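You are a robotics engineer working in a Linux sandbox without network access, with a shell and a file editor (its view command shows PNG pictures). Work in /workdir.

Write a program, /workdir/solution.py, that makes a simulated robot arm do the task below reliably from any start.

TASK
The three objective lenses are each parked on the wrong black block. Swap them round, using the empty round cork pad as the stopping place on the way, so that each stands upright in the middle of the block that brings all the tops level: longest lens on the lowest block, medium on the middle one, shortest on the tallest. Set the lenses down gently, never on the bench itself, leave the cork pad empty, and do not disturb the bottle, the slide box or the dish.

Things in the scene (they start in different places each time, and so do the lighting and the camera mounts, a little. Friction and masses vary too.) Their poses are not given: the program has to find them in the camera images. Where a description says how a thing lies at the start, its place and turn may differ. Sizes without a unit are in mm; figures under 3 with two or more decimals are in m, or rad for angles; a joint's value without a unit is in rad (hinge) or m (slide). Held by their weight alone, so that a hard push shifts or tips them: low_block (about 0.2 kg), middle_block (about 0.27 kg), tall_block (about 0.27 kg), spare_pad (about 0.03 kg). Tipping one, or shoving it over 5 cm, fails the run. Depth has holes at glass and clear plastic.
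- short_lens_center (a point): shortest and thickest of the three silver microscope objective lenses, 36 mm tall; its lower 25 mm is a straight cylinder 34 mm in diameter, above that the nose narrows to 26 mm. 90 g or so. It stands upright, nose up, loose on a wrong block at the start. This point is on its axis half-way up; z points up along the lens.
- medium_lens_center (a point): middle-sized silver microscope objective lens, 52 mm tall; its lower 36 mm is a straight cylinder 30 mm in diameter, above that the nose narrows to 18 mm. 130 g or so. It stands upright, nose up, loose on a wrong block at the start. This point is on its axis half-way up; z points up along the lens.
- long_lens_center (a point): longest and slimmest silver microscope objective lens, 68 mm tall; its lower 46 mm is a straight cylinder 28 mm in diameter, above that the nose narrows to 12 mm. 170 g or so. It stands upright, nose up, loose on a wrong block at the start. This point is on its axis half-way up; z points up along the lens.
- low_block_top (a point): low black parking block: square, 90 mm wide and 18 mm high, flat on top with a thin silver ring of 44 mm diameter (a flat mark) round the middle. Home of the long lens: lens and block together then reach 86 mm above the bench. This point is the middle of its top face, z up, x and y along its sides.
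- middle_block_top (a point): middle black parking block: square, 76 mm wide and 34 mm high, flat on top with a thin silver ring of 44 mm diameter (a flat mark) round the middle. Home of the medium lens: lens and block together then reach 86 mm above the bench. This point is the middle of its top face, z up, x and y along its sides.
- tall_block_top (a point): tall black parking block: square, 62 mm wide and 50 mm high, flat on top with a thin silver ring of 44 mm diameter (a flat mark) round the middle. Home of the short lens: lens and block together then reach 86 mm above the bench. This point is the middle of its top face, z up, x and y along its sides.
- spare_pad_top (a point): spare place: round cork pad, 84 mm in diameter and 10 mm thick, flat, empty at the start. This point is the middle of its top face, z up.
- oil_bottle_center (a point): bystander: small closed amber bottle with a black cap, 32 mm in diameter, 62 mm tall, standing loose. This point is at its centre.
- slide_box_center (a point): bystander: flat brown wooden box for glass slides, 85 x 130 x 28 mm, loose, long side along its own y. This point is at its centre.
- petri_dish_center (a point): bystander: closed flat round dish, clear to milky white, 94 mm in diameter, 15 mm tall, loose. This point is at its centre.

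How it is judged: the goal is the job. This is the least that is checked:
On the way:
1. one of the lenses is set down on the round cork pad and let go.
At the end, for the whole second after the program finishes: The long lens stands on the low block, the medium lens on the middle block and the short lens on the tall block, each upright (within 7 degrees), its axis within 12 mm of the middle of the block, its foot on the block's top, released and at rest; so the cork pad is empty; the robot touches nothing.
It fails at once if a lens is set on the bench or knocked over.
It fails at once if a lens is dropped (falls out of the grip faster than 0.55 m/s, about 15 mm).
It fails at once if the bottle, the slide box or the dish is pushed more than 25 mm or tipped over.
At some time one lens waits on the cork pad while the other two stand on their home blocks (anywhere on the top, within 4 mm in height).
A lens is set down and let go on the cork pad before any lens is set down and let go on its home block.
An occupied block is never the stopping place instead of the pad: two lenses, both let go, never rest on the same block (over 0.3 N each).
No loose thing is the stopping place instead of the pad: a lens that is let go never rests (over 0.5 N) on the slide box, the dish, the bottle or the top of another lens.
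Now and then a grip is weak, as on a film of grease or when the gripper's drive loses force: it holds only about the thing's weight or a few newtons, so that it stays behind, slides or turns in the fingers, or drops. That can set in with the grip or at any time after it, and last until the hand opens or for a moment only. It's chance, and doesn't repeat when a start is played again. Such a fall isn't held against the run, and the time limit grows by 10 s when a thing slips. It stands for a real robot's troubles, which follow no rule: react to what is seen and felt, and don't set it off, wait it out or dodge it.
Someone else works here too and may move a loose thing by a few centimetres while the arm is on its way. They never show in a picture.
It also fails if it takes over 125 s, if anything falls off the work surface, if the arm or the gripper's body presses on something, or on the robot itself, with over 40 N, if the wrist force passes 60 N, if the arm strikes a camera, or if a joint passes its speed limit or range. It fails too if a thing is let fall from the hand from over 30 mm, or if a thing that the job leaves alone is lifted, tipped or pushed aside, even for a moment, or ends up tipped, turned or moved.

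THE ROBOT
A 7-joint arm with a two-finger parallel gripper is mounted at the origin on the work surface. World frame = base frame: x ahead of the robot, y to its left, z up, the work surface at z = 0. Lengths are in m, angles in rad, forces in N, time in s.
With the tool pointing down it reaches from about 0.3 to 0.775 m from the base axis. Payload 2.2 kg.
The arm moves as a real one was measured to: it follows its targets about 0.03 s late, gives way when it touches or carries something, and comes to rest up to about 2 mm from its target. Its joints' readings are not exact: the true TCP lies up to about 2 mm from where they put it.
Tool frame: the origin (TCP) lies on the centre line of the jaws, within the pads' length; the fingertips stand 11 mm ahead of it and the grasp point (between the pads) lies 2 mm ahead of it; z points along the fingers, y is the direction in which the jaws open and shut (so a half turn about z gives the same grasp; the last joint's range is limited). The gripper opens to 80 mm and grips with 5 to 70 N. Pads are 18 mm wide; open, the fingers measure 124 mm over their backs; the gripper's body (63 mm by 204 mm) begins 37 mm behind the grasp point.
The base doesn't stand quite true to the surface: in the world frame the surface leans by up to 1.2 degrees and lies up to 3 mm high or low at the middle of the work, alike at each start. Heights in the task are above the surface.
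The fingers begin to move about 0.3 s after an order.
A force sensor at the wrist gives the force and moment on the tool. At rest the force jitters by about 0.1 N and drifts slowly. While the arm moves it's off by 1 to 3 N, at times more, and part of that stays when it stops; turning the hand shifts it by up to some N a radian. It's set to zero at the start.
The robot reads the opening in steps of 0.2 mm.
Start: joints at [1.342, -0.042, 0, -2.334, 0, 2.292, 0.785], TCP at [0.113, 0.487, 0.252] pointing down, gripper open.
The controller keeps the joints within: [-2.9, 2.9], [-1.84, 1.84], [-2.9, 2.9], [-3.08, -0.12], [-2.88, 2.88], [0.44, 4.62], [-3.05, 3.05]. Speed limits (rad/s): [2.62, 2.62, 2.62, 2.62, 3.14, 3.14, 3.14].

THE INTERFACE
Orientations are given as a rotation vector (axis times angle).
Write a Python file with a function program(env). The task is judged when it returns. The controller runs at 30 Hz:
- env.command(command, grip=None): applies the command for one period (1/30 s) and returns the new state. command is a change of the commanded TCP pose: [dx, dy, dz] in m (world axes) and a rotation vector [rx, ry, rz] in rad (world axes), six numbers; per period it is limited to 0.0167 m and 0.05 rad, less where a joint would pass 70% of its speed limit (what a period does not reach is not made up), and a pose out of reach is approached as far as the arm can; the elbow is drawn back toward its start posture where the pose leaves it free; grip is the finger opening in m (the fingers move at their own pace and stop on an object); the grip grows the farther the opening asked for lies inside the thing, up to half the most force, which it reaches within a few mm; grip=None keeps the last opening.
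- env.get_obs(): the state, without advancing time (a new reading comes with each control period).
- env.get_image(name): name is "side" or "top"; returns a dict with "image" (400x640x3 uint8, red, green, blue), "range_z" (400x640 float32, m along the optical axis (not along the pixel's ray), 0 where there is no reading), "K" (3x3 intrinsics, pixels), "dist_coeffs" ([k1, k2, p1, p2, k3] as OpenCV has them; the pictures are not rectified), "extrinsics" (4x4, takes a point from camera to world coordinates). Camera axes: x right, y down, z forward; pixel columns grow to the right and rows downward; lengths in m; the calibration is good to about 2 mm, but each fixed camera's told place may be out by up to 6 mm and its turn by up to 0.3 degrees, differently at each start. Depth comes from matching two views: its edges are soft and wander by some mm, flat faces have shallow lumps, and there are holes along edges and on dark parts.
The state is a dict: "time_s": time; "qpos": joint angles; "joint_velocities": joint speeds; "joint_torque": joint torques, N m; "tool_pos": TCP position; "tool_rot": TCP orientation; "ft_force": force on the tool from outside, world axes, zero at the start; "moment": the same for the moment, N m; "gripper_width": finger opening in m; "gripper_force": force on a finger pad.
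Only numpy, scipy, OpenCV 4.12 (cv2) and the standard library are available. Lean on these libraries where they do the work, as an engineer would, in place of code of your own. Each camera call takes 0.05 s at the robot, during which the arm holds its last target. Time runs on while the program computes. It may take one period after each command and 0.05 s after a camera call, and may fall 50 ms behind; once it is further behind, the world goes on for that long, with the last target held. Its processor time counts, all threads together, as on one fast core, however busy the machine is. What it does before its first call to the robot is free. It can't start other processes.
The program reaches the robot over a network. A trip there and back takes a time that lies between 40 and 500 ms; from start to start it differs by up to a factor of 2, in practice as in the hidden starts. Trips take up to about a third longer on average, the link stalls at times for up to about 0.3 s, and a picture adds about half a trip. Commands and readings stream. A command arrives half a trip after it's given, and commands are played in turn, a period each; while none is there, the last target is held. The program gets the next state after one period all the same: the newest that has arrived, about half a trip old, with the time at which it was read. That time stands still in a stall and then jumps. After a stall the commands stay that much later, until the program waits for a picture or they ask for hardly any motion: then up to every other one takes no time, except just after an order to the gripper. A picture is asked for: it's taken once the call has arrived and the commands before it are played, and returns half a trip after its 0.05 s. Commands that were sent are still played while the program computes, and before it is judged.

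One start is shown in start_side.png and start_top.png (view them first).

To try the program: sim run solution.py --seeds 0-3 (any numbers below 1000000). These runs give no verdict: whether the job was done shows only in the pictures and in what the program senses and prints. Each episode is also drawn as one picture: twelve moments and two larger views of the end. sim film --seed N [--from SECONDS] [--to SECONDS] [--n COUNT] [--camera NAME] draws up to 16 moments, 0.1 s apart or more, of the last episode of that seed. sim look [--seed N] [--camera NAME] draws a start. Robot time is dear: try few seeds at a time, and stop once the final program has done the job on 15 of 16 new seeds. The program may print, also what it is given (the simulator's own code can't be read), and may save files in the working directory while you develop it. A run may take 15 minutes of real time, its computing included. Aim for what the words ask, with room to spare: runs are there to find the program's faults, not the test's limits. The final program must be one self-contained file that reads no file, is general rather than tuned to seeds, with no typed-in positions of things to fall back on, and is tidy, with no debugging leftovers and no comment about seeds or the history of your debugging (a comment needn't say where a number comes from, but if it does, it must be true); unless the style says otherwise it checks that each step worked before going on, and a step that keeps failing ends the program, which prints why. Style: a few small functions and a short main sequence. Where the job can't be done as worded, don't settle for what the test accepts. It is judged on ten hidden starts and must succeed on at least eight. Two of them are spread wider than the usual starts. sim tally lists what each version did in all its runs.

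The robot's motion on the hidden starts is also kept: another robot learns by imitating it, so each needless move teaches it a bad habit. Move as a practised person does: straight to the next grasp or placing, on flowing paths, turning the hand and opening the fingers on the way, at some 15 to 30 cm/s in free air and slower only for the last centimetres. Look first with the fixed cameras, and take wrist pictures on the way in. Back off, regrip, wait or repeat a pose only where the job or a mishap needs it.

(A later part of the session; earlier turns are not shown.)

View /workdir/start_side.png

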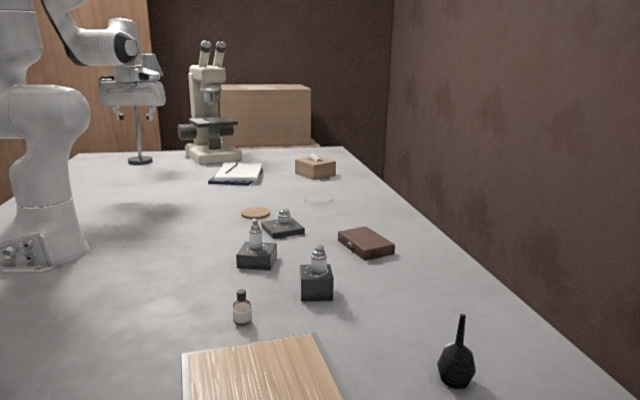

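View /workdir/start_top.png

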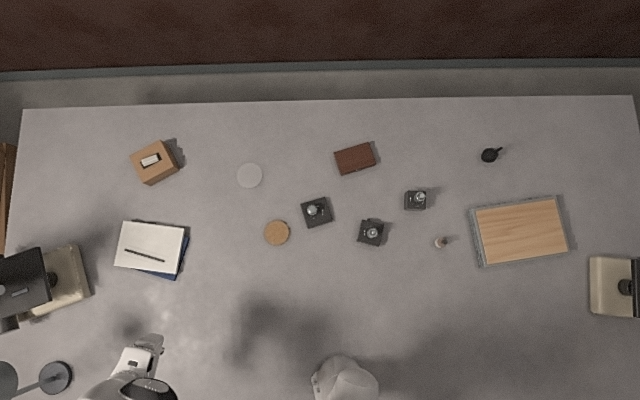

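```bash
cd /workdir; cat > an.py <<'E'
from solution import *
import pickle,glob
np.set_printoptions(precision=1,suppress=True,linewidth=170)
class Env:
    def __init__(s,ims): s.d={i[0]:i[1] for i in ims[:2]}
    def get_image(s,n): return s.d[n]
def proj(d,cam,P):
    P=np.array(P,float);P[:,:2]+=d['extrinsics'][:2,3]-cam.eye[:2];P[:,2]+=P[:,:2]@cam.plane[:2]+cam.plane[2];E=np.linalg.inv(d['extrinsics'])
    return cv2.projectPoints(P,cv2.Rodrigues(E[:3,:3])[0],E[:3,3],d['K'],np.array(d['dist_coeffs']))[0][:,0]
def tile(d,cam,b,l,xy):
    c=proj(d,cam,[[*b.xy,b.height]])[0].astype(int);hw=20;z=150/hw
    im=cv2.resize(d['image'][c[1]-hw:c[1]+hw,c[0]-hw:c[0]+hw,::-1],(300,300),interpolation=cv2.INTER_CUBIC)
    def poly(xy,r,an,h,col): cv2.polylines(im,[((proj(d,cam,np.c_[xy[0]+r*np.cos(an),xy[1]+r*np.sin(an),an*0+h])-c+hw+.5)*z).astype(int)],True,col)
    poly(b.xy,b.width*.707,b.yaw+np.pi/4+np.arange(4)*np.pi/2,b.height,(0,255,0));poly(xy,l.width/2,np.arange(0,6.28,.2),b.height+l.barrel,(0,0,255));return im
if __name__=='__main__':
  for f in sorted(glob.glob('data/g*')):
    o,ims=pickle.load(open(f,'rb'));a,b=Scene(Env(ims)),Scene(Env(ims[2:]))
    print(np.ravel([(p.xy-q.xy)*1e3 for p,q in zip(a.stands+a.lenses,b.stands+b.lenses)]),a.shift*2e3,b.shift*2e3)
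  rows=[]
  for f in sorted(glob.glob('data/r*')):
    ims,log=pickle.load(open(f,'rb'));sc=Scene(Env(ims));print(f,sc.shift*2e3);row=[tile(ims[0][1],sc.top,l.stand,l,l.xy) for l in sc.lenses];s0=sc.shift
    for n,d,o in ims[2:]:
        if n=='side':
            sc.side.look(d);sc.sightings=0;sc.shift=s0;sc.sight_wrist(o);r=Rotation.from_rotvec(o['tool_rot']).as_matrix()
            print('  ',o['tool_pos']*1e3,round(np.degrees(np.arctan2(r[1,0],r[0,0]))),r[:2,2]*1e3,sc.shift*1e3)
    sc.top.look(ims[-1][1])
    for l in sc.lenses:
        find_stand(sc.top,l.home);row.append(tile(ims[-1][1],sc.top,l.home,l,fit_lens(sc.top,l,l.home.xy,l.home.height).xy))
    rows.append(np.hstack(row))
  cv2.imwrite('a.png',np.vstack(rows))
E
python3 an.py
```

View /workdir/a.png

```text
[-0.   1.   0.1  0.5 -0.1 -1.1 -1.2 -1.3  1.1  0.5  0.9 -2.1 -0.   1. ] [11. -6.] [10. -8.]
[ 0.9 -2.1  0.4 -0.4  1.2 -1.3  1.1  0.9 -0.6  0.6  0.2  0.7 -1.1 -1.1] [ 4. -1.] [ 5. -1.]
[ 0.5 -0.2 -0.6 -0.4 -0.4 -1.7  0.2 -0.7  1.4  1.6 -1.4  0.3  2.5  1.8] [2. 8.] [3. 5.]
[-0.6  1.8 -0.6 -0.   0.7  0.8 -0.2  1.1 -0.6 -2.  -0.3 -0.2  0.4  0.8] [-3. -3.] [-4. -3.]
[ 0.3 -0.6 -0.3  0.4 -0.3 -1.5 -0.  -0.5 -1.3  0.4  0.7 -1.5 -0.7 -0.6] [ 0. -9.] [-1. -9.]
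[ 0.1  0.1  0.1 -1.5  1.6 -0.6  0.5  2.3  3.1 -0.5  0.6 -1.6  0.1  0.1] [-4.  0.] [-3. -1.]
data/r2110.pkl [3. 6.]
   [590.5 -25.1  89.4] -3 [3.8 1.8] [1.1 4.7]
   [426.1 347.2  46.1] 39 [-0.6  1.3] [2.1 0.5]
   [ 399.6 -152.   140.1] -21 [ 0.6 -1.9] [-0.   5.6]
   [603.4  -5.8  82.5] -1 [2.6 1.8] [-0.   0.9]
   [ 612.9 -236.7  141.6] -21 [ 3.5 -0.8] [2.6 5.2]
   [ 401.7 -149.5   89.5] -21 [ 3.7 -0.1] [0.1 2.9]
   [414.4 366.8  74.1] 41 [3.3 2.2] [6.1 6.1]
   [ 615.5 -238.1   97.5] -22 [4.4 1.7] [2.8 4.8]
   [ 612.6 -238.9  147.2] -22 [-0.2  2.2] [1.2 2.5]
data/r33717.pkl [-4. -6.]
   [536.4 369.3 136. ] 35 [1.6 4.6] [-6.9  1.6]
   [565.9 -50.3  75.7] -5 [3.8 0.9] [-5.5  0.5]
   [ 557.4 -350.1  141.3] -32 [5.3 1.2] [-3.4  0.8]
   [540.8 361.6  82.3] 34 [3.7 0.7] [-2.2 -4.3]
   [564.2  90.2  88.3] 39 [1.5 0.1] [-7.6  1.1]
   [ 555.9 -351.7   97. ] -2 [4.3 1.9] [-4.1 -0.5]
   [566.8 -52.3 113.6] 25 [-0.6  1.8] [-8.  -4.9]
   [561.2  92.1  81.2] 40 [-1.   1.5] [-5.4 -6.4]
   [561.9  90.9 133.3] 40 [-2.1 -1.3] [-6.9 -2.1]
data/r48865.pkl [10. -9.]
   [587.2 356.1  82.4] 32 [1.9 4.7] [ 7.6 -6.8]
   [ 672.7 -252.4   57. ] -20 [4.8 1.9] [ 8.8 -5.8]
   [555.3 -83.  139.4] -8 [4.3 1.4] [ 7.9 -9.9]
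   [577.9 343.1  78.2] 32 [ 3.6 -0. ] [12.7 -6.9]
   [654.2 154.3 136.1] 14 [1.4 0.1] [ 5.9 -4.4]
   [552.5 -81.1  89. ] -8 [-1.  -0.6] [ 6.9 -4.9]
   [ 673.1 -251.    84.9] -20 [4.9 1.3] [ 8.  -6.8]
   [653.2 150.1  91.9] 14 [ 1.7 -0.7] [ 10.9 -12.1]
   [654.2 148.2 143.5] 14 [-1.6 -1.1] [ 8.8 -7.2]
data/r61249.pkl [3. 0.]
   [705.4  89.5  96.4] 7 [3.7 2.9] [-3.1  3.3]
   [568.4 164.6  50. ] 16 [3.3 2.3] [-1.1 -1.2]
   [ 473.2 -130.1  138.4] -15 [-0.9 -0.9] [-2.6  2.3]
   [684.8  82.9  80.7] 7 [2.7 1.4] [0.4 0.3]
   [ 624.8 -142.7  139.1] -13 [-0.5  0.2] [-0.   4.4]
   [ 475.1 -131.2   87.8] -16 [ 3.8 -0.6] [-1.7  1.3]
   [585.5 150.9  79. ] -6 [3.9 1.3] [-0.4 -0.7]
```

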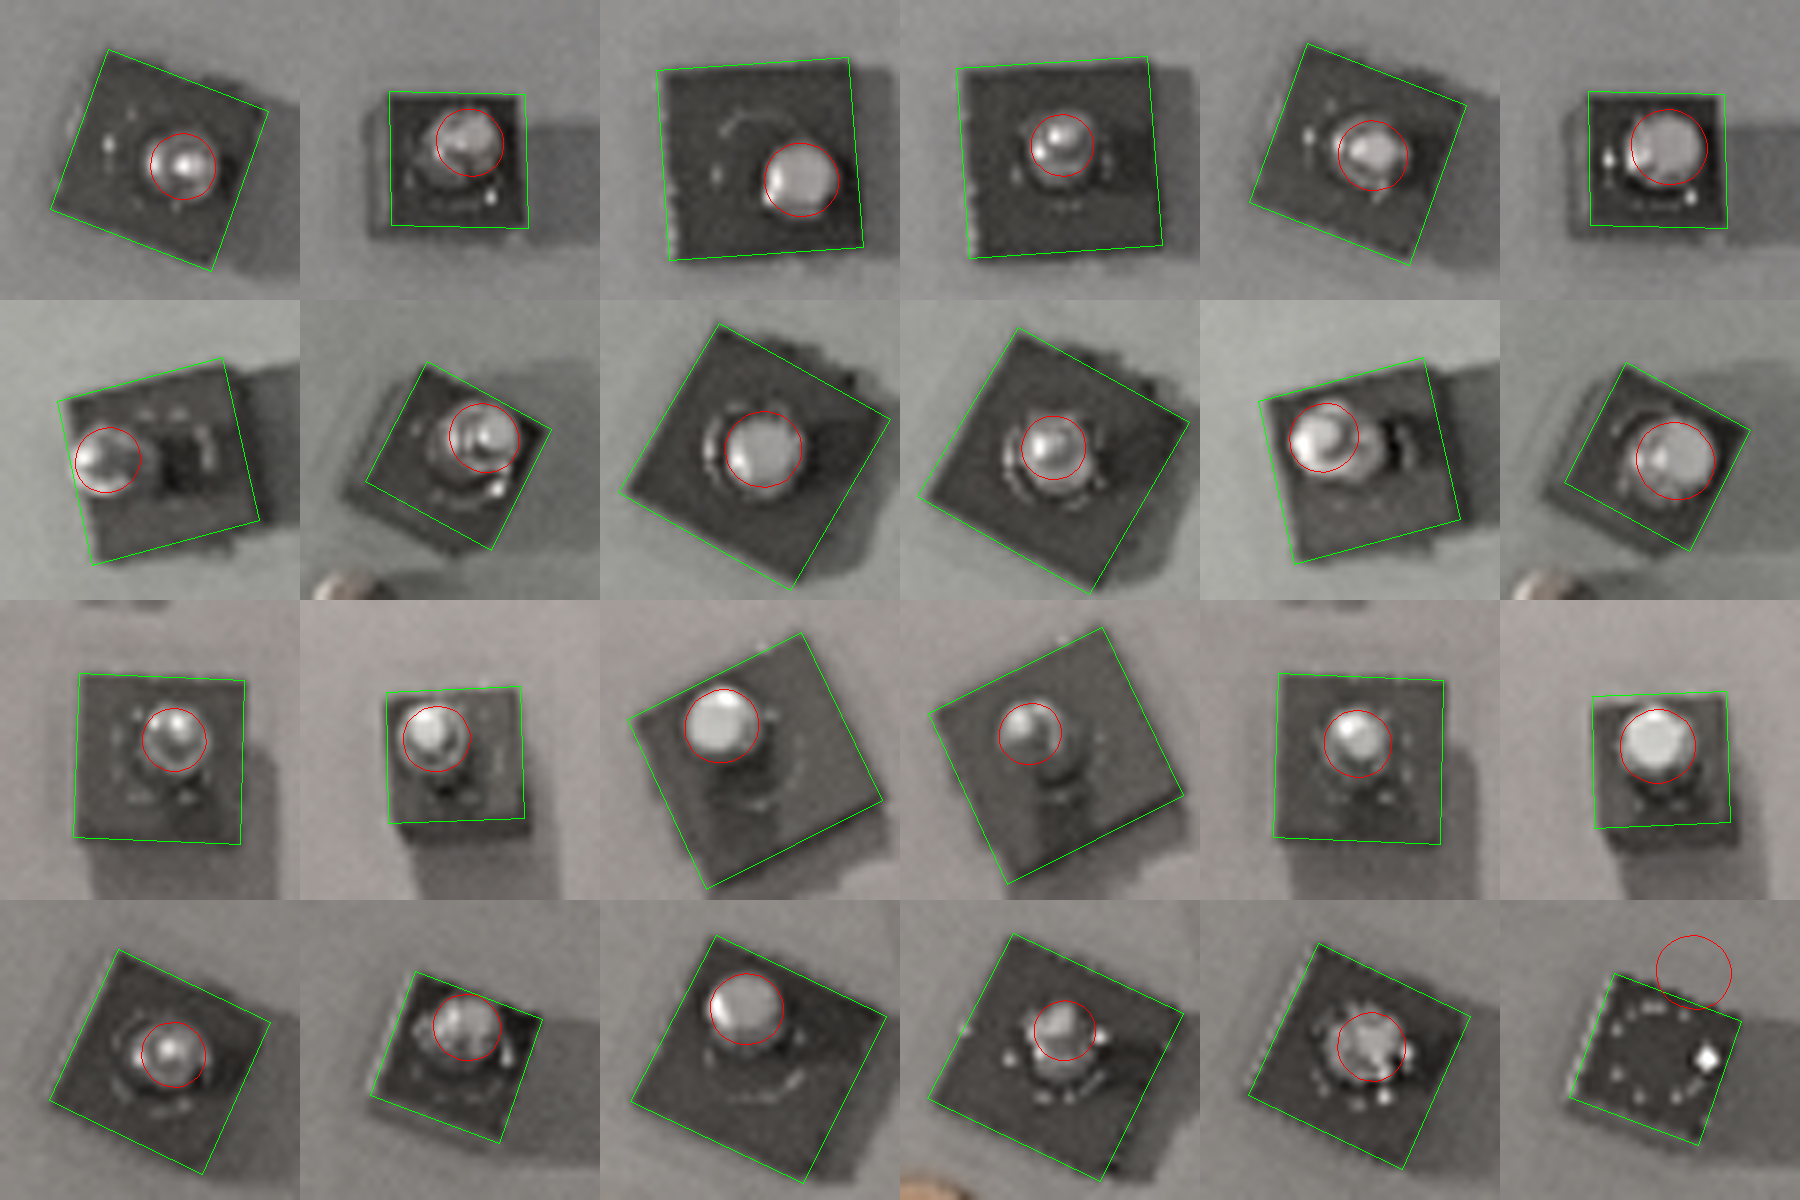

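```bash
cd /workdir; cat > an2.py <<'E'
from an import *
data=[];rows=[]
for f in sorted(glob.glob('data/[rh]*')):
    ims,log=pickle.load(open(f,'rb'));sc=Scene(Env(ims));S=[];row=[]
    n,d,o=ims[3];sc.top.env.d['top']=d;sc.sight_wrist_cap(o)
    for n,d,o in ims[2:]:
        if n=='side':
            sc.side.look(d);off,beh=sc.around_tool(sc.side,o);tc=unit(sc.side.eye[:2]-o['tool_pos'][:2]);out=unit(o['tool_pos'][:2]);S.append((off,beh,tc,out,o['tool_pos']))
            im=np.zeros((420,300,3),'u1');lat=off@[-tc[1],tc[0]];r=np.hypot(*off.T)
            col=cv2.applyColorMap(np.clip((r-.03)/.03*255,0,255).astype('u1')[:,None],cv2.COLORMAP_TURBO)[:,0]
            for a,b,c in zip(lat,beh,col): cv2.circle(im,(int(150+a*2200),int(420-(b-.11)*2200)),3,c.tolist(),-1)
            row.append(im)
    data.append(S)
    if 'a/r' in f: rows.append(np.hstack(row[:6]))
cv2.imwrite('a.png',np.vstack(rows[:3]))
def run(name,sel,R=.042,show=0):
    res=[];ms=[]
    for S in data:
        e=[]
        for off,beh,tc,out,p in S:
            arc=off[sel(off,beh,off@tc,off@out)&(np.hypot(*off.T)<.056)]
            e.append(least_squares(lambda c:np.hypot(*(arc-c).T)-R,[0,0],loss='soft_l1',f_scale=.001).x*1e3)
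        e=np.array(e);res.append(e-e.mean(0));ms.append(e.mean(0))
        if show: print(e.T)
    res=np.vstack(res);print(name,res.std(0).round(2).tolist(),abs(res).max(0),np.mean(ms,0))
run('old',lambda o,b,f,u:(f>.012)&(b>.145)&(b<.168))
run('b',lambda o,b,f,u:(f>.012)&(b>.14)&(b<.155))
run('b2',lambda o,b,f,u:(f>.0)&(b>.142)&(b<.156))
run('c',lambda o,b,f,u:(f>.012)&(b>.145)&(b<.24)&((b<.156)|(u>0)))
run('d',lambda o,b,f,u:(f>.0)&(b>.145)&(b<.24)&((b<.156)|(u>0.005)),show=1)
run('e',lambda o,b,f,u:(f>-.005)&(b>.145)&(b<.21)&((b<.156)|(u>0.005)))
E
python3 an2.py
```

View /workdir/a.png

```text
old [1.46, 2.09] [3.9 4.8] [ 0.2 -0.6]
b [1.73, 2.36] [3.6 4.7] [ 1.  -2.5]
b2 [1.61, 2.43] [3.1 4.9] [ 0.7 -2. ]
c [1.41, 1.98] [4.7 4.8] [-0.5 -0.3]
[[-1.7 -0.6  0.3  0.7]
 [ 3.1  0.8 -0.7  1.9]]
[[-1.1 -2.8 -1.6 -1.4]
 [ 1.5 -0.7 -0.8  1.1]]
[[-4.8 -3.2 -1.5 -1.5]
 [-6.3 -6.4 -6.5 -4.7]]
[[-0.5 -3.4 -0.1  0.5 -1.5 -0.  -6.  -1.1 -0.7]
 [-1.9  3.2 -1.6  1.3 -2.3  1.  -1.7 -1.6  0.5]]
[[ 2.2  3.9  1.9 -1.2  3.1  2.4  5.5  1.6  2.6]
 [-4.  -3.  -3.5  1.2 -3.  -2.   2.5  3.9  0.7]]
[[-2.  -4.3 -3.5 -5.5 -1.6 -4.2 -3.5 -5.1 -5.1]
 [ 2.3  0.2  4.3  4.3 -0.7  0.5  1.9  5.8  0.4]]
[[ 3.6  2.   3.  -0.2  1.9  1.   1. ]
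 [-2.9  2.6 -0.8  1.9 -2.2  0.3  2.2]]
d [1.44, 1.98] [4.6 4.7] [-0.8 -0.5]
e [1.43, 1.96] [4.1 4.6] [-1.2 -0.3]
```

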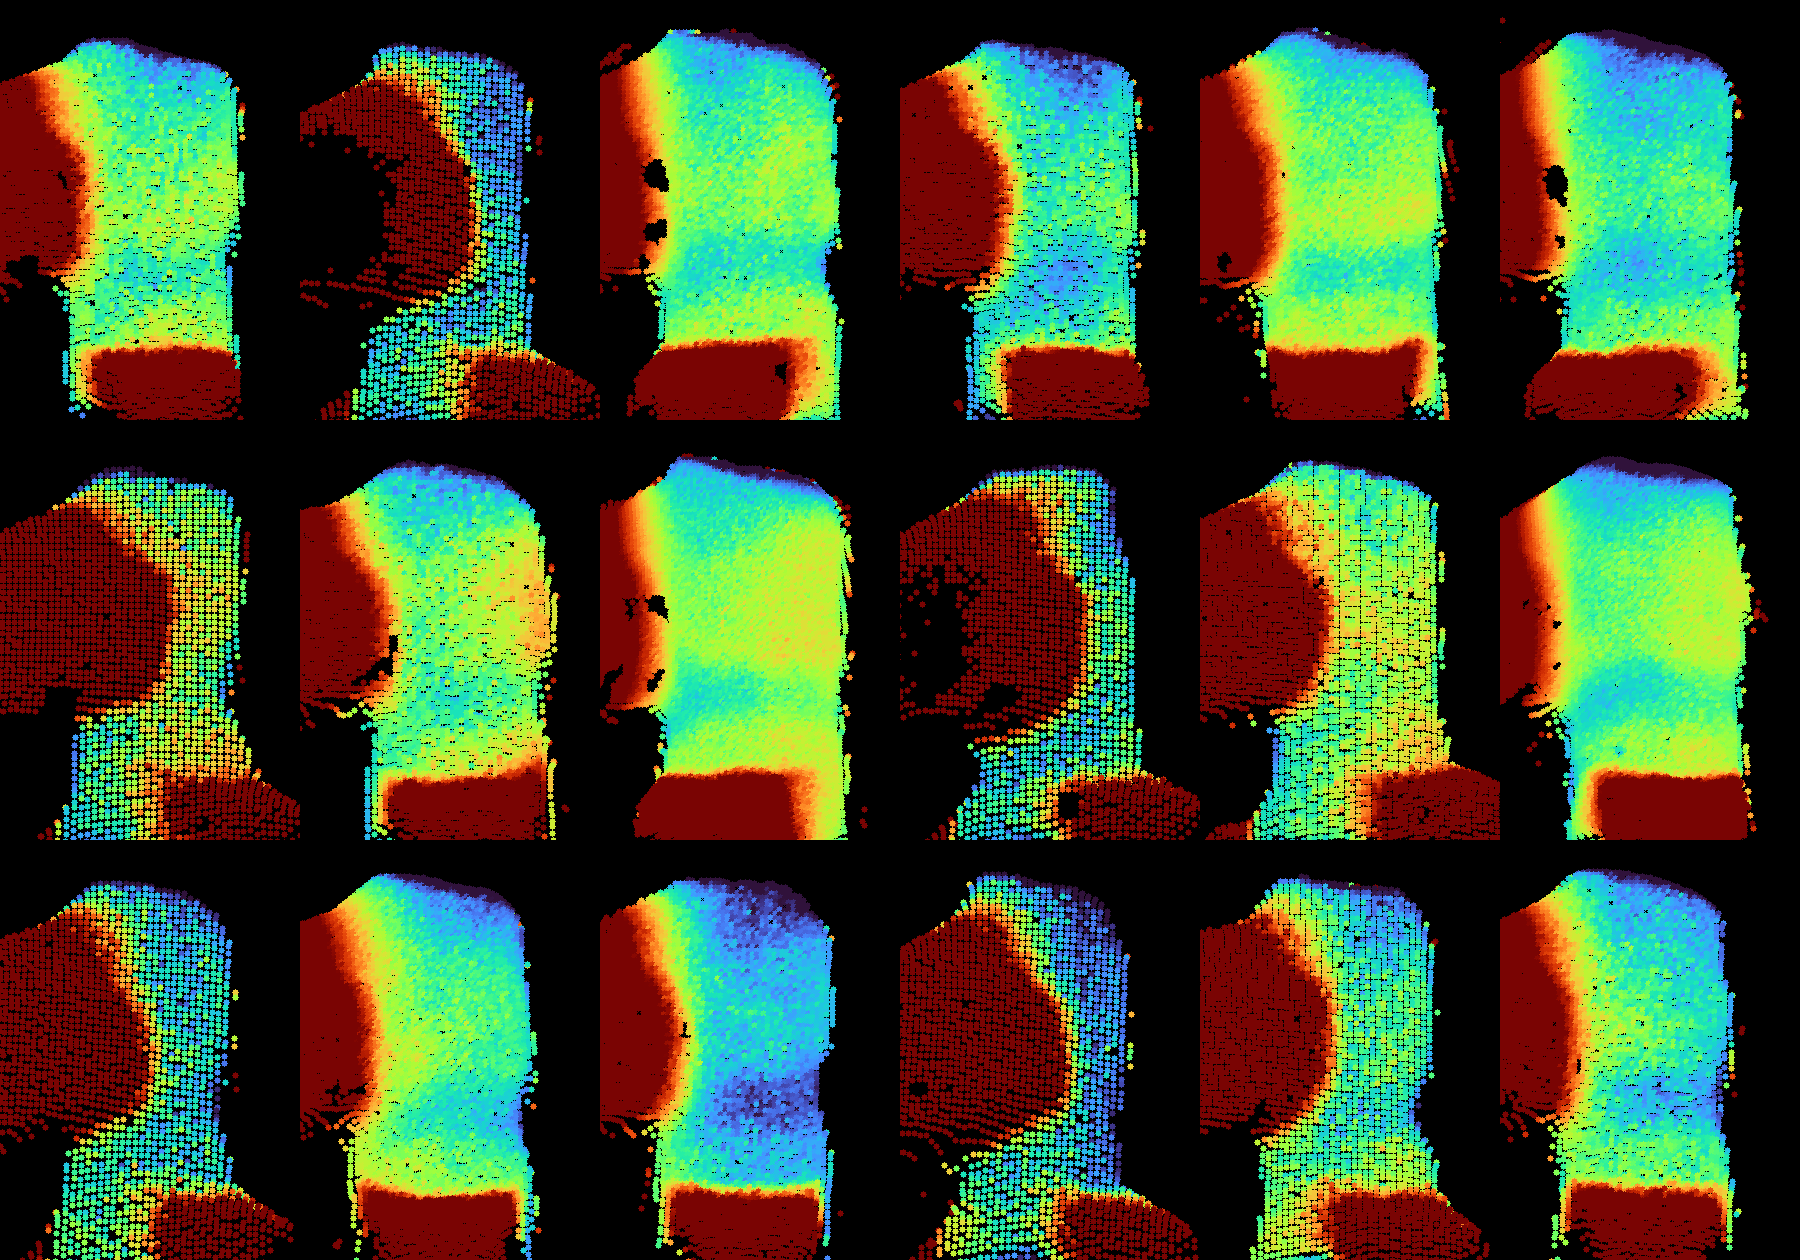

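```bash
cd /workdir; cp solution.py v1_solution.py; python3 - <<'E'
s=open('solution.py').read()
def rep(a,b):
    global s
    assert s.count(a)==1,a
    s=s.replace(a,b)
def between(a,b,new):
    global s
    i=s.index(a);j=s.index(b,i) if b else len(s)
    s=s[:i]+new+s[j:]
between('PERIOD = 1','class GiveUp','''PERIOD = 1 / 30
FREE_SPEED, NEAR_SPEED, TOUCH_SPEED, TURN_SPEED = 0.28, 0.15, 0.035, 1.0
OPENING = 0.066
SQUEEZE = 0.007                     # how far inside the lens the fingers are sent
FIRM = 20.0                         # pad force of a sound grip
HEADROOM = 0.027                    # kept under the hand and its load while travelling
LIFT = 0.05                         # straight up before a lens is carried off
CENTRED = 0.008                     # a lens farther than this from its block's middle is set again
WRIST_RADIUS, WRIST_CAP = 0.042, 0.2845     # the cap lies this far behind the TCP
DISH_HEIGHT = 0.015
MAP_CELL, MAP_SIZE = 0.003, 800
MAX_MISHAPS = 4                     # with one lens
UP = np.array([0.0, 0.0, 1.0])


class Mishap(Exception):
    """A step did not work. If the lens is lost, it has to be looked for before going on."""

    def __init__(self, lens, what, lost=True):
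        super().__init__(f"the {lens.name} {what}")
        self.lens, self.lost = lens, lost


''')
between('@dataclass(eq=False)\nclass Lens','def outline_radius','''@dataclass(eq=False)
class Lens:
    name: str
    width: float
    nose_width: float
    barrel: float               # length of the straight part
    length: float
    hold: float                 # from the foot to the TCP when gripped
    home: Stand
    stand: Stand = None
    xy: np.ndarray = None       # of its middle
    base: float = 0.0           # height of what it rests on
    axis: np.ndarray = None     # from foot to nose
    mishaps: int = 0

    def rest_on(self, stand, xy):
        self.stand, self.xy, self.base, self.axis = stand, np.array(xy), stand.height, UP

    @property
    def upright(self):
        return self.axis[2] > 0.5

    @property
    def foot(self):
        if self.upright:
            return np.r_[self.xy, self.base]
        return np.r_[self.xy, self.base + self.width / 2] - self.axis * self.length / 2

    @property
    def at_home(self):
        return self.stand is self.home and self.upright and np.linalg.norm(self.xy - self.home.xy) < CENTRED

    def distance(self, offsets, axis):
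        """Rough signed distance from its surface, for offsets from its middle."""
        along = offsets @ axis
        radius = np.interp(along + self.length / 2, [self.barrel, 0.4 * self.barrel + 0.6 * self.length],
                           [self.width / 2, self.nose_width / 2])
        return np.maximum(np.linalg.norm(offsets - np.outer(along, axis), axis=1) - radius,
                          abs(along) - self.length / 2)


@dataclass
class Load:
    """A lens in the hand, with its foot and axis in the tool frame."""
    lens: Lens
    foot: np.ndarray
    axis: np.ndarray


''')
rep('''def pointing_down(yaw):
    return Rotation.from_euler("xz", [np.pi, yaw])
''','''def bearing(vector):
    return np.arctan2(vector[1], vector[0])


def pointing_down(yaw, lean=0.0):
    """A tool orientation, leaning about the jaws' axis so that the wrist moves toward the yaw."""
    return Rotation.from_euler("xyz", [np.pi, lean, yaw])


def map_cells(points):
    return tuple(np.clip(np.rint(points[..., :2] / MAP_CELL).astype(int) + MAP_SIZE // 2, 0, MAP_SIZE - 1).T)


def widen(relief, margin):
    size = 2 * round(margin / MAP_CELL) + 1
    return cv2.dilate(relief, cv2.getStructuringElement(cv2.MORPH_ELLIPSE, (size, size)))
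''')
rep('''shot["image"].reshape(-1, 3)[keep]
''','''shot["image"].reshape(-1, 3)[keep]
        self.holes = shot["range_z"] == 0

    def glass(self):
        """Points at the dish's height wherever the depth picture has a wide hole."""
        wide = cv2.morphologyEx(self.holes.astype(np.uint8), cv2.MORPH_OPEN, np.ones((9, 9), np.uint8))
        return crossings(self.eye + self.rays[wide.ravel() > 0], self.eye, DISH_HEIGHT)
''')
rep('''def fit_bench(''','''def crossings(points, eye, height):
    """Where the lines of sight to the points pass a height."""
    return points + (eye - points) * ((height - points[:, 2]) / (eye[2] - points[:, 2]))[:, None]


def fit_bench(''')
between('    low = points[~raised]','    grid = np.dstack','''    against = np.maximum(density(points[~raised]), density(crossings(points[~raised], camera.eye, top)))
    votes = density(points[raised & (points[:, 2] < ceiling)]) - against
''')
rep('def fit_outline(points, eye, xy','def fit_outline(camera, xy')
rep('''    raised = points[:, 2] >''','''    points = camera.near(xy, 0.25)
    raised = points[:, 2] >''')
between('def fit_stand','def find_stand','''def fit_stand(camera, stand, turns=(0,), reach=0.05):
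    yaws = [None] if stand.is_pad else stand.yaw + np.radians(turns)
    return fit_outline(camera, stand.xy, stand.width, 0.0, stand.height, stand.height + 0.006, yaws, reach)


def fit_lens(camera, lens, xy, base, foot_only=False):
    """An upright lens near xy. From the side only its foot gives a true range."""
    top, ceiling = (0.018, 0.027) if foot_only else (lens.barrel, lens.length + 0.006)
    return fit_outline(camera, xy, lens.width, base, base + top, base + ceiling, reach=0.035)


def fit_resting_pose(views, lens, xy, base):
    """(xy, axis) of a lens that may stand or lie. A view is (eye, points on the lens, points around it)."""
    surface = np.vstack([on for _, on, _ in views])
    empty = np.vstack([crossings(around, eye, base + lens.width / 2) for eye, _, around in views])
    empty = empty[np.linalg.norm(empty[:, :2] - xy, axis=1) < lens.length / 2 + 0.015]

    def fit(rise, heading):
        def axis(guess):
            return rise * UP if rise else np.array([np.cos(guess[2]), np.sin(guess[2]), 0])

        def misfit(guess):
            middle = np.r_[guess[:2], base + (lens.length if rise else lens.width) / 2]
            return np.r_[lens.distance(surface - middle, axis(guess)),
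                         np.minimum(lens.distance(empty - middle, axis(guess)), 0)]

        best = least_squares(misfit, [*xy, heading], loss="soft_l1", f_scale=0.0015, x_scale=[1, 1, 40], ftol=1e-3)
        return best.cost, best.x[:2], axis(best.x)

    fits = [fit(1, 0), fit(-1, 0)] + [fit(0, heading) for heading in np.arange(8) * np.pi / 4]
    return min(fits, key=lambda found: found[0])[1:]


def tint(camera):
    """Each point's warmth (red over blue) and brightness, compared with the bench."""
    red, green, blue = (camera.colours / np.median(camera.colours[::20], axis=0)).T
    return (red - blue) / (np.maximum(red, blue) + 0.01), (red + green + blue) / 3


''')
between('    bench_colour = ','    seeds = ','''    warmth, brightness = tint(camera)
    alike = warmth > 0.25 if stand.is_pad else (abs(warmth) < 0.18) & (brightness < 0.8)
    spots = camera.points[alike & (abs(camera.points[:, 2] - stand.height) < 0.006), :2]
''')
between('    fit = fit_outline(camera.near(xy, 0.15)','    if fit.votes <','''    fit = fit_outline(camera, xy, stand.width, 0.0, stand.height, stand.height + 0.075, yaws, reach=0.025)
''')
between('        self.lenses = [Lens','        self.top, self.side','''        self.lenses = [Lens("long lens", 0.028, 0.012, 0.046, 0.068, 0.041, low),
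                       Lens("medium lens", 0.030, 0.018, 0.036, 0.052, 0.028, middle),
                       Lens("short lens", 0.034, 0.026, 0.025, 0.036, 0.019, tall)]
''')
between('        points = self.top.points[(self','    def find_lenses','''        self.note_clutter()

''')
between('            lens.stand, lens.base = block','    def align_cameras','''            lens.rest_on(block, fit_lens(self.top, lens, block.xy, block.height).xy)

    def note_clutter(self):
        """Keep the points of everything on the bench that is neither a stand nor a lens."""
        points = np.vstack([self.top.points, self.top.glass()])
        points = points[(points[:, 2] > 0.012) & (points[:, 2] < 0.13)]
        known = [stand.covers(points[:, :2], 0.015) for stand in self.stands]
        known += [np.linalg.norm(points[:, :2] - lens.xy, axis=1) < lens.length / 2 + 0.015 for lens in self.lenses]
        points = points[~np.any(known, axis=0)]
        self.clutter = points[cKDTree(points).query_ball_point(points, 0.007, return_length=True) > 5]

    def relief(self, but=None):
        """A height map of all things except one lens."""
        grid = np.mgrid[-0.066:0.066:MAP_CELL, -0.066:0.066:MAP_CELL].reshape(2, -1).T
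        tops = [(stand.xy + grid[stand.covers(stand.xy + grid)], stand.height) for stand in self.stands]
        tops += [(lens.xy + grid[np.hypot(*grid.T) < lens.width / 2], lens.base + lens.length)
                 for lens in self.lenses if lens is not but]
        points = np.vstack([self.clutter] + [np.c_[xy, np.full(len(xy), height)] for xy, height in tops])
        relief = np.zeros((MAP_SIZE, MAP_SIZE), np.float32)
        np.maximum.at(relief, map_cells(points), points[:, 2].astype(np.float32))
        return cv2.morphologyEx(relief, cv2.MORPH_CLOSE, np.ones((3, 3), np.uint8))

''')
rep('fit_stand(self.side, b, [b.yaw], 0.006, 0.025)','fit_stand(self.side, b, reach=0.025)')
between('        arc = offsets[facing','    def sight_wrist_cap','''        outward = offsets @ state["tool_pos"][:2] > 0
        round_part = (behind > 0.148) & (behind < np.where(outward, 0.22, 0.168))
        arc = offsets[facing & round_part & (np.hypot(*offsets.T) < 0.058)]
        if len(arc) > 60:
            error = least_squares(lambda centre: np.hypot(*(arc - centre).T) - WRIST_RADIUS, [0, 0],
                                  loss="soft_l1", f_scale=0.001, xtol=1e-3).x
            self.sightings += 1
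            self.shift = self.shift - error / (self.sightings + 0.3)

''')
between('        yaws = None if stand.is_pad else stand.yaw','        if np.linalg.norm(fit.xy - stand.xy)','''        fit = fit_stand(self.side, stand, turns=(0, -8, 8, -16, 16))
''')
between('    def lens_has_moved','# ---------------------------------------------------------------- moving','''    def check_lens(self, lens, must_show=False):
        """Raise a mishap if the side view shows that an upright lens is not where it should be."""
        fit = fit_lens(self.side, lens, lens.xy, lens.base, foot_only=True)
        shifted = np.linalg.norm(fit.xy - lens.xy) > CENTRED and fit.gain > 4 + 0.15 * fit.votes
        if shifted or fit.votes < (3 if must_show else -3):
            raise Mishap(lens, "is not seen where it should be")

    def survey(self, lost):
        """Measure everything again from above and search for a lost lens; False if that is not seen."""
        self.top.look()
        for stand in self.stands:
            if find_stand(self.top, stand):
                for lens in self.lenses:
                    if lens.stand is stand and lens is not lost:
                        fit = fit_lens(self.top, lens, stand.xy, stand.height)
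                        lens.xy = fit.xy if fit.votes > 10 else lens.xy
        return lost is None or self.search(lost)

    def search(self, lens):
        """Find a lens as the grey lump that nothing else accounts for, once it has stopped rolling."""
        ground = self.relief(but=lens)
        known, before = widen(ground, 0.006), None
        for _ in range(30):
            xy = self.lump(known)
            if xy is None:
                return False
            if before is not None and np.linalg.norm(xy - before) < 0.002:
                break
            before = xy
            self.top.look()
        base, views = float(ground[map_cells(xy)]), []
        for camera in (self.top, self.side) * 2:
            camera.look()
            points = camera.near(xy, 0.12)
            close = np.linalg.norm(points[:, :2] - xy, axis=1) < lens.length / 2 + 0.015
            new = (points[:, 2] > np.maximum(known[map_cells(points)] + 0.006, base + lens.width / 2))
            views.append((camera.eye, points[close & new & (points[:, 2] < base + 0.08)],
                          points[points[:, 2] < base + 0.006]))
        lens.xy, lens.axis = fit_resting_pose(views, lens, xy, base)
        lens.base, lens.stand = base, next((stand for stand in self.stands if stand.covers(xy)), None)
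        self.note_clutter()
        return True

    def lump(self, known):
        """The middle of the densest cluster of grey points above a known relief, if there is one."""
        points = self.top.points[tint(self.top)[0] < 0.2]
        spots = points[(points[:, 2] > known[map_cells(points)] + 0.016) & (points[:, 2] < 0.125)]
        tree = cKDTree(spots)
        crowd = tree.query_ball_point(spots, 0.02, return_length=True)
        if crowd.max(initial=0) < 35:
            return None
        return spots[tree.query_ball_point(spots[crowd.argmax()], 0.05), :2].mean(axis=0)


''')
between('class Arm:',None,'''class Arm:
    """Streams smooth motions and keeps track of the commanded pose and of what is in the hand."""

    def __init__(self, env):
        self.env, self.state, self.load = env, env.get_obs(), None
        self.pos, self.rot = np.array(self.state["tool_pos"]), Rotation.from_rotvec(self.state["tool_rot"])

    @property
    def width(self):
        return self.state["gripper_width"]

    @property
    def upthrust(self):
        return self.state["ft_force"][2]

    @property
    def firm(self):
        return self.state["gripper_force"] > FIRM

    @property
    def holding(self):
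        return self.width > self.load.lens.width - SQUEEZE + 0.002

    def step(self, pos=None, rot=None, grip=None):
        pos, rot = self.pos if pos is None else pos, self.rot if rot is None else rot
        self.state = self.env.command(np.r_[pos - self.pos, (rot * self.rot.inv()).as_rotvec()], grip)
        self.pos, self.rot = pos, rot

    def wait(self, seconds, until=lambda: False, grip=None):
        end = self.state["time_s"] + seconds
        while self.state["time_s"] < end:
            self.step(grip=grip)
            if until():
                return True
        return False

    def resync(self):
        """At a stop, take up the measured pose if the controller has cut some commands short."""
        def arrived():
            turn = Rotation.from_rotvec(self.state["tool_rot"]) * self.rot.inv()
            return np.linalg.norm(self.pos - self.state["tool_pos"]) < 0.004 and turn.magnitude() < 0.02

        self.state = self.env.get_obs()
        if not arrived() and not self.wait(0.3, arrived):
            self.pos, self.rot = np.array(self.state["tool_pos"]), Rotation.from_rotvec(self.state["tool_rot"])

    def follow(self, legs, grip=None, final_grip=None, stop=lambda: False):
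        """Pass through (point, orientation, speed) legs with rounded corners; False if stop() cut it short."""
        poses = np.array([np.r_[self.pos, 0, 0, 0]]
                         + [np.r_[point, (rot * self.rot.inv()).as_rotvec()] for point, rot, _ in legs])
        lengths, angles = np.linalg.norm(np.diff(poses, axis=0).reshape(-1, 2, 3), axis=2).T
        times = np.r_[0, np.cumsum(np.maximum(lengths / [leg[2] for leg in legs], angles / TURN_SPEED) + 1e-4)]
        window = np.hanning(13)[1:-1] / np.hanning(13).sum()
        ticks = np.arange(2 - len(window), times[-1] / PERIOD + len(window)) * PERIOD
        path = np.transpose([np.convolve(np.interp(ticks, times, column), window, "valid") for column in poses.T])
        start = self.rot
        for k, pose in enumerate(path):
            stride, ending = pose[:3] - self.pos, final_grip is not None and k >= len(path) - 9
            self.step(pose[:3], Rotation.from_rotvec(pose[3:]) * start, final_grip if ending else grip)
            if stop():
                for share in (0.6, 0.3, 0.1):
                    self.step(self.pos + share * np.r_[stride[:2], max(stride[2], 0)])
                return False
        return True

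    def let_go(self, lens, opening=OPENING):
        if not self.wait(1.5, lambda: self.width > lens.width + 0.004, grip=opening):
            raise GiveUp("the fingers do not open")
        self.load = None


def box_points(low, high, spacing):
    sides = [np.linspace(a, b, int((b - a) / spacing) + 2) for a, b in zip(low, high)]
    points = np.stack(np.meshgrid(*sides), axis=-1).reshape(-1, 3)
    return points[((points == low) | (points == high)).any(axis=1)]


def hand_shape(opening, load=None):
    """Points on the fingers, the palm, the wrist and any load, in the tool frame."""
    finger = np.vstack([box_points((-0.009, opening / 2, -0.015), (0.009, opening / 2 + 0.014, 0.011), 0.007),
                        box_points((-0.011, opening / 2, -0.035), (0.011, opening / 2 + 0.022, -0.015), 0.011)])
    parts = [finger, finger * [1, -1, 1], box_points((-0.032, -0.102, -0.13), (0.032, 0.102, -0.035), 0.014),
             box_points((-0.045, -0.045, -WRIST_CAP), (0.045, 0.045, -0.11), 0.02)]
    if load:
        radius = load.lens.width / 2
        body = box_points((-radius, -radius, 0), (radius, radius, load.lens.length), 0.012)
        parts.append(load.foot + body @ [np.cross([0, 1, 0], load.axis), [0, 1, 0], load.axis])
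    return np.vstack(parts)


KNUCKLE = box_points((-0.06, -0.06, -0.06), (0.06, 0.06, 0.06), 0.02)   # the joint between forearm and wrist


def lowest_height(relief, shape, xy, rot):
    """The lowest TCP height at xy at which the hand clears the relief."""
    ahead = rot.apply(UP)
    inward = unit(np.cross(ahead, np.cross(ahead, [*xy, 0])))
    points = np.vstack([rot.apply(shape), KNUCKLE - 0.21 * ahead + 0.088 * inward])
    return (relief[map_cells(points[:, :2] + xy)] - points[:, 2]).max()


def twist(point, rot):
    """How far the hand is turned from the arm's own bearing."""
    jaws = rot.apply([0, 1, 0])
    return (bearing(jaws) + np.pi / 2 - bearing(point) + np.pi) % (2 * np.pi) - np.pi


def best_pose(arm, relief, shape, poses):
    """Of (point, orientation, penalty) choices, one that is in reach and clear with little turning, or None."""
    reliefs = [(widen(relief, margin), weight) for margin, weight in ((0, 100), (0.006, 8), (0.015, 3), (0.03, 0.8))]
    now = twist(arm.pos, arm.rot)

    def cost(point, rot, penalty):
        turned, wrist = twist(point, rot), point - 0.21 * rot.apply(UP)
        if abs(turned) > 1.8 or not 0.26 < np.hypot(*wrist[:2]) < 0.79:
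            return np.inf
        cramped = sum(weight for wide, weight in reliefs if lowest_height(wide, shape, point[:2], rot) > point[2] - 0.003)
        return penalty + cramped + abs(turned - now) + 0.3 * abs(turned)

    costs = [cost(*pose) for pose in poses]
    return poses[np.argmin(costs)][:2] if min(costs) < 100 else None


def grasp_poses(lens):
    """From above if the lens stands; if it lies, leaning over its nose so that it can be stood up."""
    point = lens.foot + lens.hold * lens.axis
    if lens.upright:
        return [(point, pointing_down(bearing(point) + turn), 0) for turn in np.radians(np.arange(-90, 91, 10))]
    point[2] = lens.base + 0.019
    return [(point, pointing_down(bearing(side * lens.axis), side * np.radians(lean)), (45 - lean) / 4)
            for side in (1, -1) for lean in (45, 35, 25)]


def seat_poses(load, stand):
    """The tool poses that stand the load upright in the middle of the stand."""
    lean = np.arctan2(-load.axis[0], -load.axis[2])
    turns = [pointing_down(bearing(stand.xy) + turn, lean) for turn in np.radians(np.arange(-100, 101, 10))]
    return [(np.r_[stand.xy, stand.height] - rot.apply(load.foot), rot, 0) for rot in turns]


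def travel(arm, scene, relief, goal, rot, opening=OPENING, lift=0.0, stop=lambda: False):
    """Arc over the relief to the lowest safe point at or above the goal, turning on the way."""
    start, shares = scene.to_bench(arm.pos), np.linspace(0, 1, 21)
    route = start + np.outer(shares, goal - start)
    route[1:-1, :2] *= np.maximum(1, 0.32 / np.linalg.norm(route[1:-1, :2], axis=1))[:, None]
    twists = np.linspace(twist(start, arm.rot), twist(goal, rot), len(shares))
    leans = np.linspace(*(-np.arcsin(end.apply([1, 0, 0])[2]) for end in (arm.rot, rot)), len(shares))
    turns = [pointing_down(bearing(point) + turn, lean) for point, turn, lean in zip(route, twists, leans)]
    relief, shape = widen(relief, 0.012), hand_shape(arm.width if arm.load else opening, arm.load)
    shape = np.vstack([shape, [0, 0, 0.011]])
    heights = np.array([lowest_height(relief, shape, point[:2], turn) + HEADROOM for point, turn in zip(route, turns)])
    heights[[0, -1]] = np.maximum(heights[[0, -1]], [start[2] + lift, goal[2]])
    for _ in range(300):        # pull the route taut over the obstacles
        heights[1:-1] = np.maximum(heights[1:-1], (heights[:-2] + heights[2:]) / 2)
    route[:, 2] = heights + 0.2 * np.linalg.norm((goal - start)[:2]) * shares * (1 - shares)
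    speeds = [NEAR_SPEED] + [FREE_SPEED] * (len(shares) - 1)
    return arm.follow(list(zip(scene.to_robot(route), turns, speeds)), None if arm.load else opening, stop=stop)


def touch_down(arm, seat):
    """Lower the load to its seat until the wrist feels it land; False if it never does."""
    free, speed = arm.upthrust, 0.0
    for _ in range(240):
        gap = arm.pos[2] - seat[2]
        if not arm.holding or gap < -0.014:
            break
        if arm.upthrust > free + 3:
            if arm.state["tool_pos"][2] < seat[2] + 0.002 or not arm.wait(0.2, lambda: arm.upthrust < free + 1.5):
                return True
        wanted = np.interp(gap, [0.0, 0.005, 0.016, 0.04], [TOUCH_SPEED / 2, TOUCH_SPEED, TOUCH_SPEED, NEAR_SPEED])
        lagging = arm.state["tool_pos"][2] - arm.pos[2] > 0.006 + max(gap, 0) / 2
        speed = speed / 2 if lagging else min(wanted, speed + 0.02)
        sideways = np.clip(0.25 * (seat[:2] - arm.pos[:2]), -0.003, 0.003)
        arm.step(arm.pos + [*sideways, -speed * PERIOD])
    return False


# ---------------------------------------------------------------- the job

def glance(arm, scene, stand=None):
    """Take a side picture from just above the work, to correct the aim and to notice changes."""
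    scene.side.look()
    arm.resync()
    if arm.rot.apply(UP)[2] < -0.99:
        if scene.sightings == 0:
            scene.sight_wrist_cap(arm.state)
        scene.sight_wrist(arm.state)
    if stand:
        scene.follow_stand(stand)


def grip(arm, lens):
    """Close the fingers on the lens, afresh if the grip is weak."""
    for _ in range(3):
        arm.wait(1.5, lambda: arm.firm or arm.width < lens.width + 0.001, grip=lens.width - SQUEEZE)
        firm = arm.wait(0.3, lambda: arm.firm and arm.width < lens.width + 0.001)
        if abs(arm.width - lens.width) > 0.002:
            break
        if firm:
            return
        arm.let_go(lens, lens.width + 0.012)
    arm.let_go(lens)
    raise Mishap(lens, "could not be gripped firmly")


def pick(arm, scene, lens):
    opening = OPENING if lens.upright and lens.stand else lens.width + 0.018
    pose = best_pose(arm, scene.relief(but=lens), hand_shape(opening), grasp_poses(lens))
    if pose is None:
        raise GiveUp(f"the hand has no room or reach to grasp the {lens.name}")
    point, rot = pose
    offset = point - lens.foot
    travel(arm, scene, scene.relief(), point, rot, opening)
    glance(arm, scene, lens.stand)
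    for other in scene.lenses:
        if other.upright and (other is lens or other.at_home):
            if other is not lens:
                scene.follow_stand(other.stand)
            scene.check_lens(other)
    point, free = scene.to_robot(lens.foot + offset), arm.upthrust
    legs = [(np.r_[point[:2], arm.pos[2] - 0.008], rot, NEAR_SPEED), (point, rot, 0.8 * NEAR_SPEED)]
    if not arm.follow(legs, final_grip=lens.width - SQUEEZE, stop=lambda: arm.upthrust > free + 9):
        arm.follow([(arm.pos + 0.03 * UP, rot, NEAR_SPEED)], grip=opening)
        raise Mishap(lens, "could not be reached, as the hand met something")
    grip(arm, lens)
    arm.load = Load(lens, rot.inv().apply(-offset), rot.inv().apply(lens.axis))


def carry(arm, scene, point, rot):
    """Lift the load and take it to above a point. If the grip fades on lifting, put it back and grip anew."""
    load, lens, origin = arm.load, arm.load.lens, arm.pos

    def over_origin():
        return lens.stand is not None and np.linalg.norm((arm.pos - origin)[:2]) < 0.03

    def failing():
        return not arm.holding or (over_origin() and not arm.firm)

    for _ in range(3):
        if travel(arm, scene, scene.relief(but=lens), point, rot, lift=LIFT, stop=failing):
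            return
        if not arm.holding or not put_back(arm, origin):
            break
        grip(arm, lens)
        arm.load = load
    arm.let_go(lens)
    raise Mishap(lens, "slipped from the grip", lost=not (over_origin() and lens.upright))


def put_back(arm, origin):
    """Return a sliding load to where it was lifted and slacken the fingers; False if it fell first."""
    lens, level = arm.load.lens, min(arm.pos[2], origin[2] + 0.012)
    if not arm.follow([(np.r_[origin[:2], level], arm.rot, NEAR_SPEED), (origin, arm.rot, TOUCH_SPEED)],
                      stop=lambda: not arm.holding or arm.upthrust > 8) and not arm.holding:
        return False
    arm.let_go(lens, lens.width + 0.012)
    if np.linalg.norm(arm.pos - origin) > 0.001:
        arm.follow([(origin, arm.rot, NEAR_SPEED)])
    return True


def place(arm, scene, stand):
    lens = arm.load.lens
    pose = best_pose(arm, scene.relief(but=lens), hand_shape(OPENING), seat_poses(arm.load, stand))
    if pose is None:
        raise GiveUp(f"the hand has no room or reach to set the {lens.name} on the {stand.name}")
    point, rot = pose
    carry(arm, scene, point, rot)
    lens.stand = None
    glance(arm, scene, stand)
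    seat = scene.to_robot(np.r_[stand.xy, stand.height] - rot.apply(arm.load.foot))
    if (rot * arm.rot.inv()).magnitude() > 0.02:
        arm.follow([(np.r_[seat[:2], arm.pos[2]], rot, NEAR_SPEED)])
    landed = touch_down(arm, seat)
    if not landed and arm.holding:
        raise Mishap(lens, f"was not felt to land on the {stand.name}")
    arm.let_go(lens)
    lens.rest_on(stand, stand.xy)
    if not landed:
        raise Mishap(lens, f"slipped from the grip over the {stand.name}")


def withdraw(arm, scene):
    """Rise clear of the last lens and see that all three stand where they were put."""
    arm.follow([(arm.pos + 0.07 * UP, arm.rot, NEAR_SPEED)])
    scene.side.look()
    for lens in scene.lenses:
        scene.follow_stand(lens.home)
        scene.check_lens(lens, must_show=True)


def recover(arm, scene, mishap):
    """Draw the arm back out of the top camera's way, to one side or else the other, and look again."""
    lens = mishap.lens
    print(f"Mishap: {mishap}")
    lens.mishaps += 1
    if lens.mishaps > MAX_MISHAPS:
        raise GiveUp(f"too many mishaps; the last: {mishap}")
    if not mishap.lost:
        return
    for side in np.copysign(1, arm.pos[1]) * np.array([1, -1]):
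        lookout = np.array([0.24, 0.23 * side, 0.22])
        travel(arm, scene, scene.relief(), lookout, pointing_down(bearing(lookout)), lift=LIFT * (arm.pos[2] < 0.12))
        found = scene.survey(None if arm.load else lens)
        arm.resync()
        if found and lens.axis[2] < -0.5:
            raise GiveUp(f"the {lens.name} stands on its nose and cannot be turned over")
        if found:
            return
    raise GiveUp(f"the {lens.name} is nowhere to be seen")


def next_move(arm, scene):
    """The next (lens, stand): a lens that is held or has fallen, else one whose home is free, else one for the pad."""
    def free(stand, lens):
        return all(other.stand is not stand for other in scene.lenses if other is not lens)

    def tour(first):
        second = next((lens for lens in astray if lens.home is first.stand), first)
        stops = [arm.pos[:2], first.xy, scene.pad.xy, second.xy, first.xy, first.home.xy, second.xy, scene.pad.xy,
                 first.home.xy]
        return np.linalg.norm(np.diff(stops, axis=0), axis=1).sum()

    astray = [lens for lens in scene.lenses if not lens.at_home]
    astray = [lens for lens in astray if lens.stand is None or not lens.upright] or astray
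    for lens in sorted(astray, key=lambda lens: lens.stand is scene.pad):
        if free(lens.home, lens):
            return lens, lens.home
    lens = min(astray, key=tour)
    if not free(scene.pad, lens):
        raise GiveUp(f"there is no free place for the {lens.name}")
    return lens, scene.pad


def swap_lenses(arm, scene):
    while not scene.solved:
        try:
            lens, stand = next_move(arm, scene)
            if arm.load is None:
                pick(arm, scene, lens)
            place(arm, scene, stand)
            if scene.solved:
                withdraw(arm, scene)
        except Mishap as mishap:
            recover(arm, scene, mishap)


def program(env):
    try:
        swap_lenses(Arm(env), Scene(env))
        print("Done: each lens stands on its own block.")
    except GiveUp as reason:
        print(f"Stopped: {reason}.")
''')
rep('''    def find_lenses(self):''','''    @property
    def solved(self):
        return all(lens.at_home for lens in self.lenses)

    def find_lenses(self):''')
open('solution.py','w').write(s)

h=open('harness.py').read()
h=h.replace("if _G['e'].log: print(_t(),'  side'","if _G['e'].log and np.hypot(*(r.xy-st.xy))>.0055: print(_t(),'  side'")
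h=h.replace("if _G['e'].log: print(_t(),'  ',cam","if _G['e'].log and (np.hypot(*(r.xy-xy))>.0065 or r.votes<8): print(_t(),'  ',cam")
i=h.index('def _gl');j=h.index("_wrap('fit_stand'")
h=h[:i]+'''def _gl(r,arm,sc,*a,**k): _G['arm']=arm;_G['sc']=sc
def _td(r,arm,seat,*a,**k): print(_t(),'touch',arm.load.lens.name,r,(arm.state['tool_pos']-seat)*1e3,'F %.1f w %.1f'%(arm.upthrust,arm.width*1e3),arm.state['qpos'] if abs(arm.load.axis[0])>.1 else '')
_wrap('fit_resting_pose',lambda r,v,l,xy,b:print(_t(),'pose',l.name,r[0]*1e3,r[1].round(2).tolist(),b))
_wrap('put_back',lambda r,*a:print(_t(),'put_back',r))
_carry=carry
INJECT=False
def carry(arm,sc,point,rot):
    e=_G['e'];_G['n']=_G.get('n',0)+1
    if INJECT and not _G.get('done') and arm.load.lens is sc.lenses[_G['rng'].integers(3) if 'w' not in _G else _G['w']]:
        _G['done']=1;p0=arm.pos.copy();D=np.linalg.norm((point-p0)[:2])*_G['rng'].uniform(.0,.6);st={'k':0};w=arm.load.lens.width
        def force(g):
            if st['k'] or np.linalg.norm((arm.pos-p0)[:2])>max(D,.031):
                st['k']+=1
                if st['k']==1: print(_t(),'INJECT drop')
                if st['k']<6: return w+.004
                e.force=None;return g or w-SQUEEZE
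            return g
        e.force=force
    return _carry(arm,sc,point,rot)
'''+h[j:]
h=h.replace("    e=_G['e']=_Env(env)\n","    _G.clear();e=_G['e']=_Env(env);_G['rng']=np.random.default_rng(int(abs(env.get_obs()['moment'][0])*1e9));_G['w']=_G['rng'].integers(3)\n")
h=h.replace("arm.follow([(np.r_[arm.pos[:2],.2],.2),(np.array([.3,.5,.22]),.4)],pointing_down(.6))","arm.follow([(np.r_[arm.pos[:2],.19],arm.rot,.3),(np.array([.24,np.copysign(.23,arm.pos[1]),.22]),pointing_down(np.copysign(.7,arm.pos[1])),.4)])")
open('harness.py','w').write(h)
E
python3 - <<'E'
from an import *
import time
for f in sorted(glob.glob('data/g*')):
    o,ims=pickle.load(open(f,'rb'));e=Env(ims);e.get_obs=lambda:o;t=time.time();sc=Scene(e);t1=time.time();arm=Arm(e);l,s=next_move(arm,sc)
    p,r=best_pose(arm,sc.relief(l),hand_shape(OPENING),grasp_poses(l));t2=time.time();arm.follow=lambda legs,*a,**k:print([int(x[0][2]*1e3) for x in legs]);travel(arm,sc,sc.relief(),p,r)
    print(l.name,p*1e3,twist(p,r),t1-t,t2-t1,time.time()-t2)
l.axis=np.array([0,1.,0]);
for p,r,_ in grasp_poses(l)[::3]:
    ld=Load(l,r.inv().apply(l.foot-p),r.inv().apply(l.axis));q,r2,_=seat_poses(ld,sc.pad)[3];print(r.apply(UP),r2.apply(ld.axis),r2.apply(UP))
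E
```

```text
[251, 247, 242, 237, 231, 225, 218, 211, 204, 196, 187, 179, 170, 160, 151, 140, 130, 118, 107, 95, 82]
short lens [581.5 359.   37. ] 0.0 0.21008086204528809 0.023897409439086914 0.0070476531982421875
[251, 253, 254, 254, 254, 253, 251, 248, 244, 240, 235, 230, 223, 216, 209, 200, 191, 181, 170, 159, 147]
medium lens [ 624.6 -142.5   78. ] 0.0 0.18441438674926758 0.023049354553222656 0.00642704963684082
[251, 249, 247, 243, 239, 234, 229, 223, 216, 209, 201, 193, 184, 174, 164, 153, 142, 130, 117, 103, 89]
short lens [587.8 -29.9  37. ] 0.0 0.1725473403930664 0.02364325523376465 0.006302833557128906
[251, 249, 246, 243, 240, 236, 232, 227, 222, 217, 212, 206, 199, 193, 186, 178, 171, 162, 154, 145, 136]
long lens [538.4 370.4  75. ] 0.0 0.1629784107208252 0.021889209747314453 0.0061719417572021484
[251, 246, 241, 236, 230, 223, 216, 209, 202, 194, 186, 177, 169, 159, 150, 140, 130, 119, 108, 97, 85]
short lens [513.5 337.   37. ] 0.0 0.1646263599395752 0.022315025329589844 0.006184816360473633
[251, 250, 247, 245, 241, 238, 234, 229, 225, 219, 214, 208, 201, 195, 188, 180, 172, 163, 155, 145, 135]
medium lens [578.2 325.3  78. ] 0.0 0.16285109519958496 0.026282310485839844 0.007398128509521484
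[ 0.  -0.7 -0.7] [0. 0. 1.] [ 0.1 -0.7 -0.7]
[ 0.  -0.7 -0.7] [ 0. -0.  1.] [-0.1  0.7 -0.7]
```

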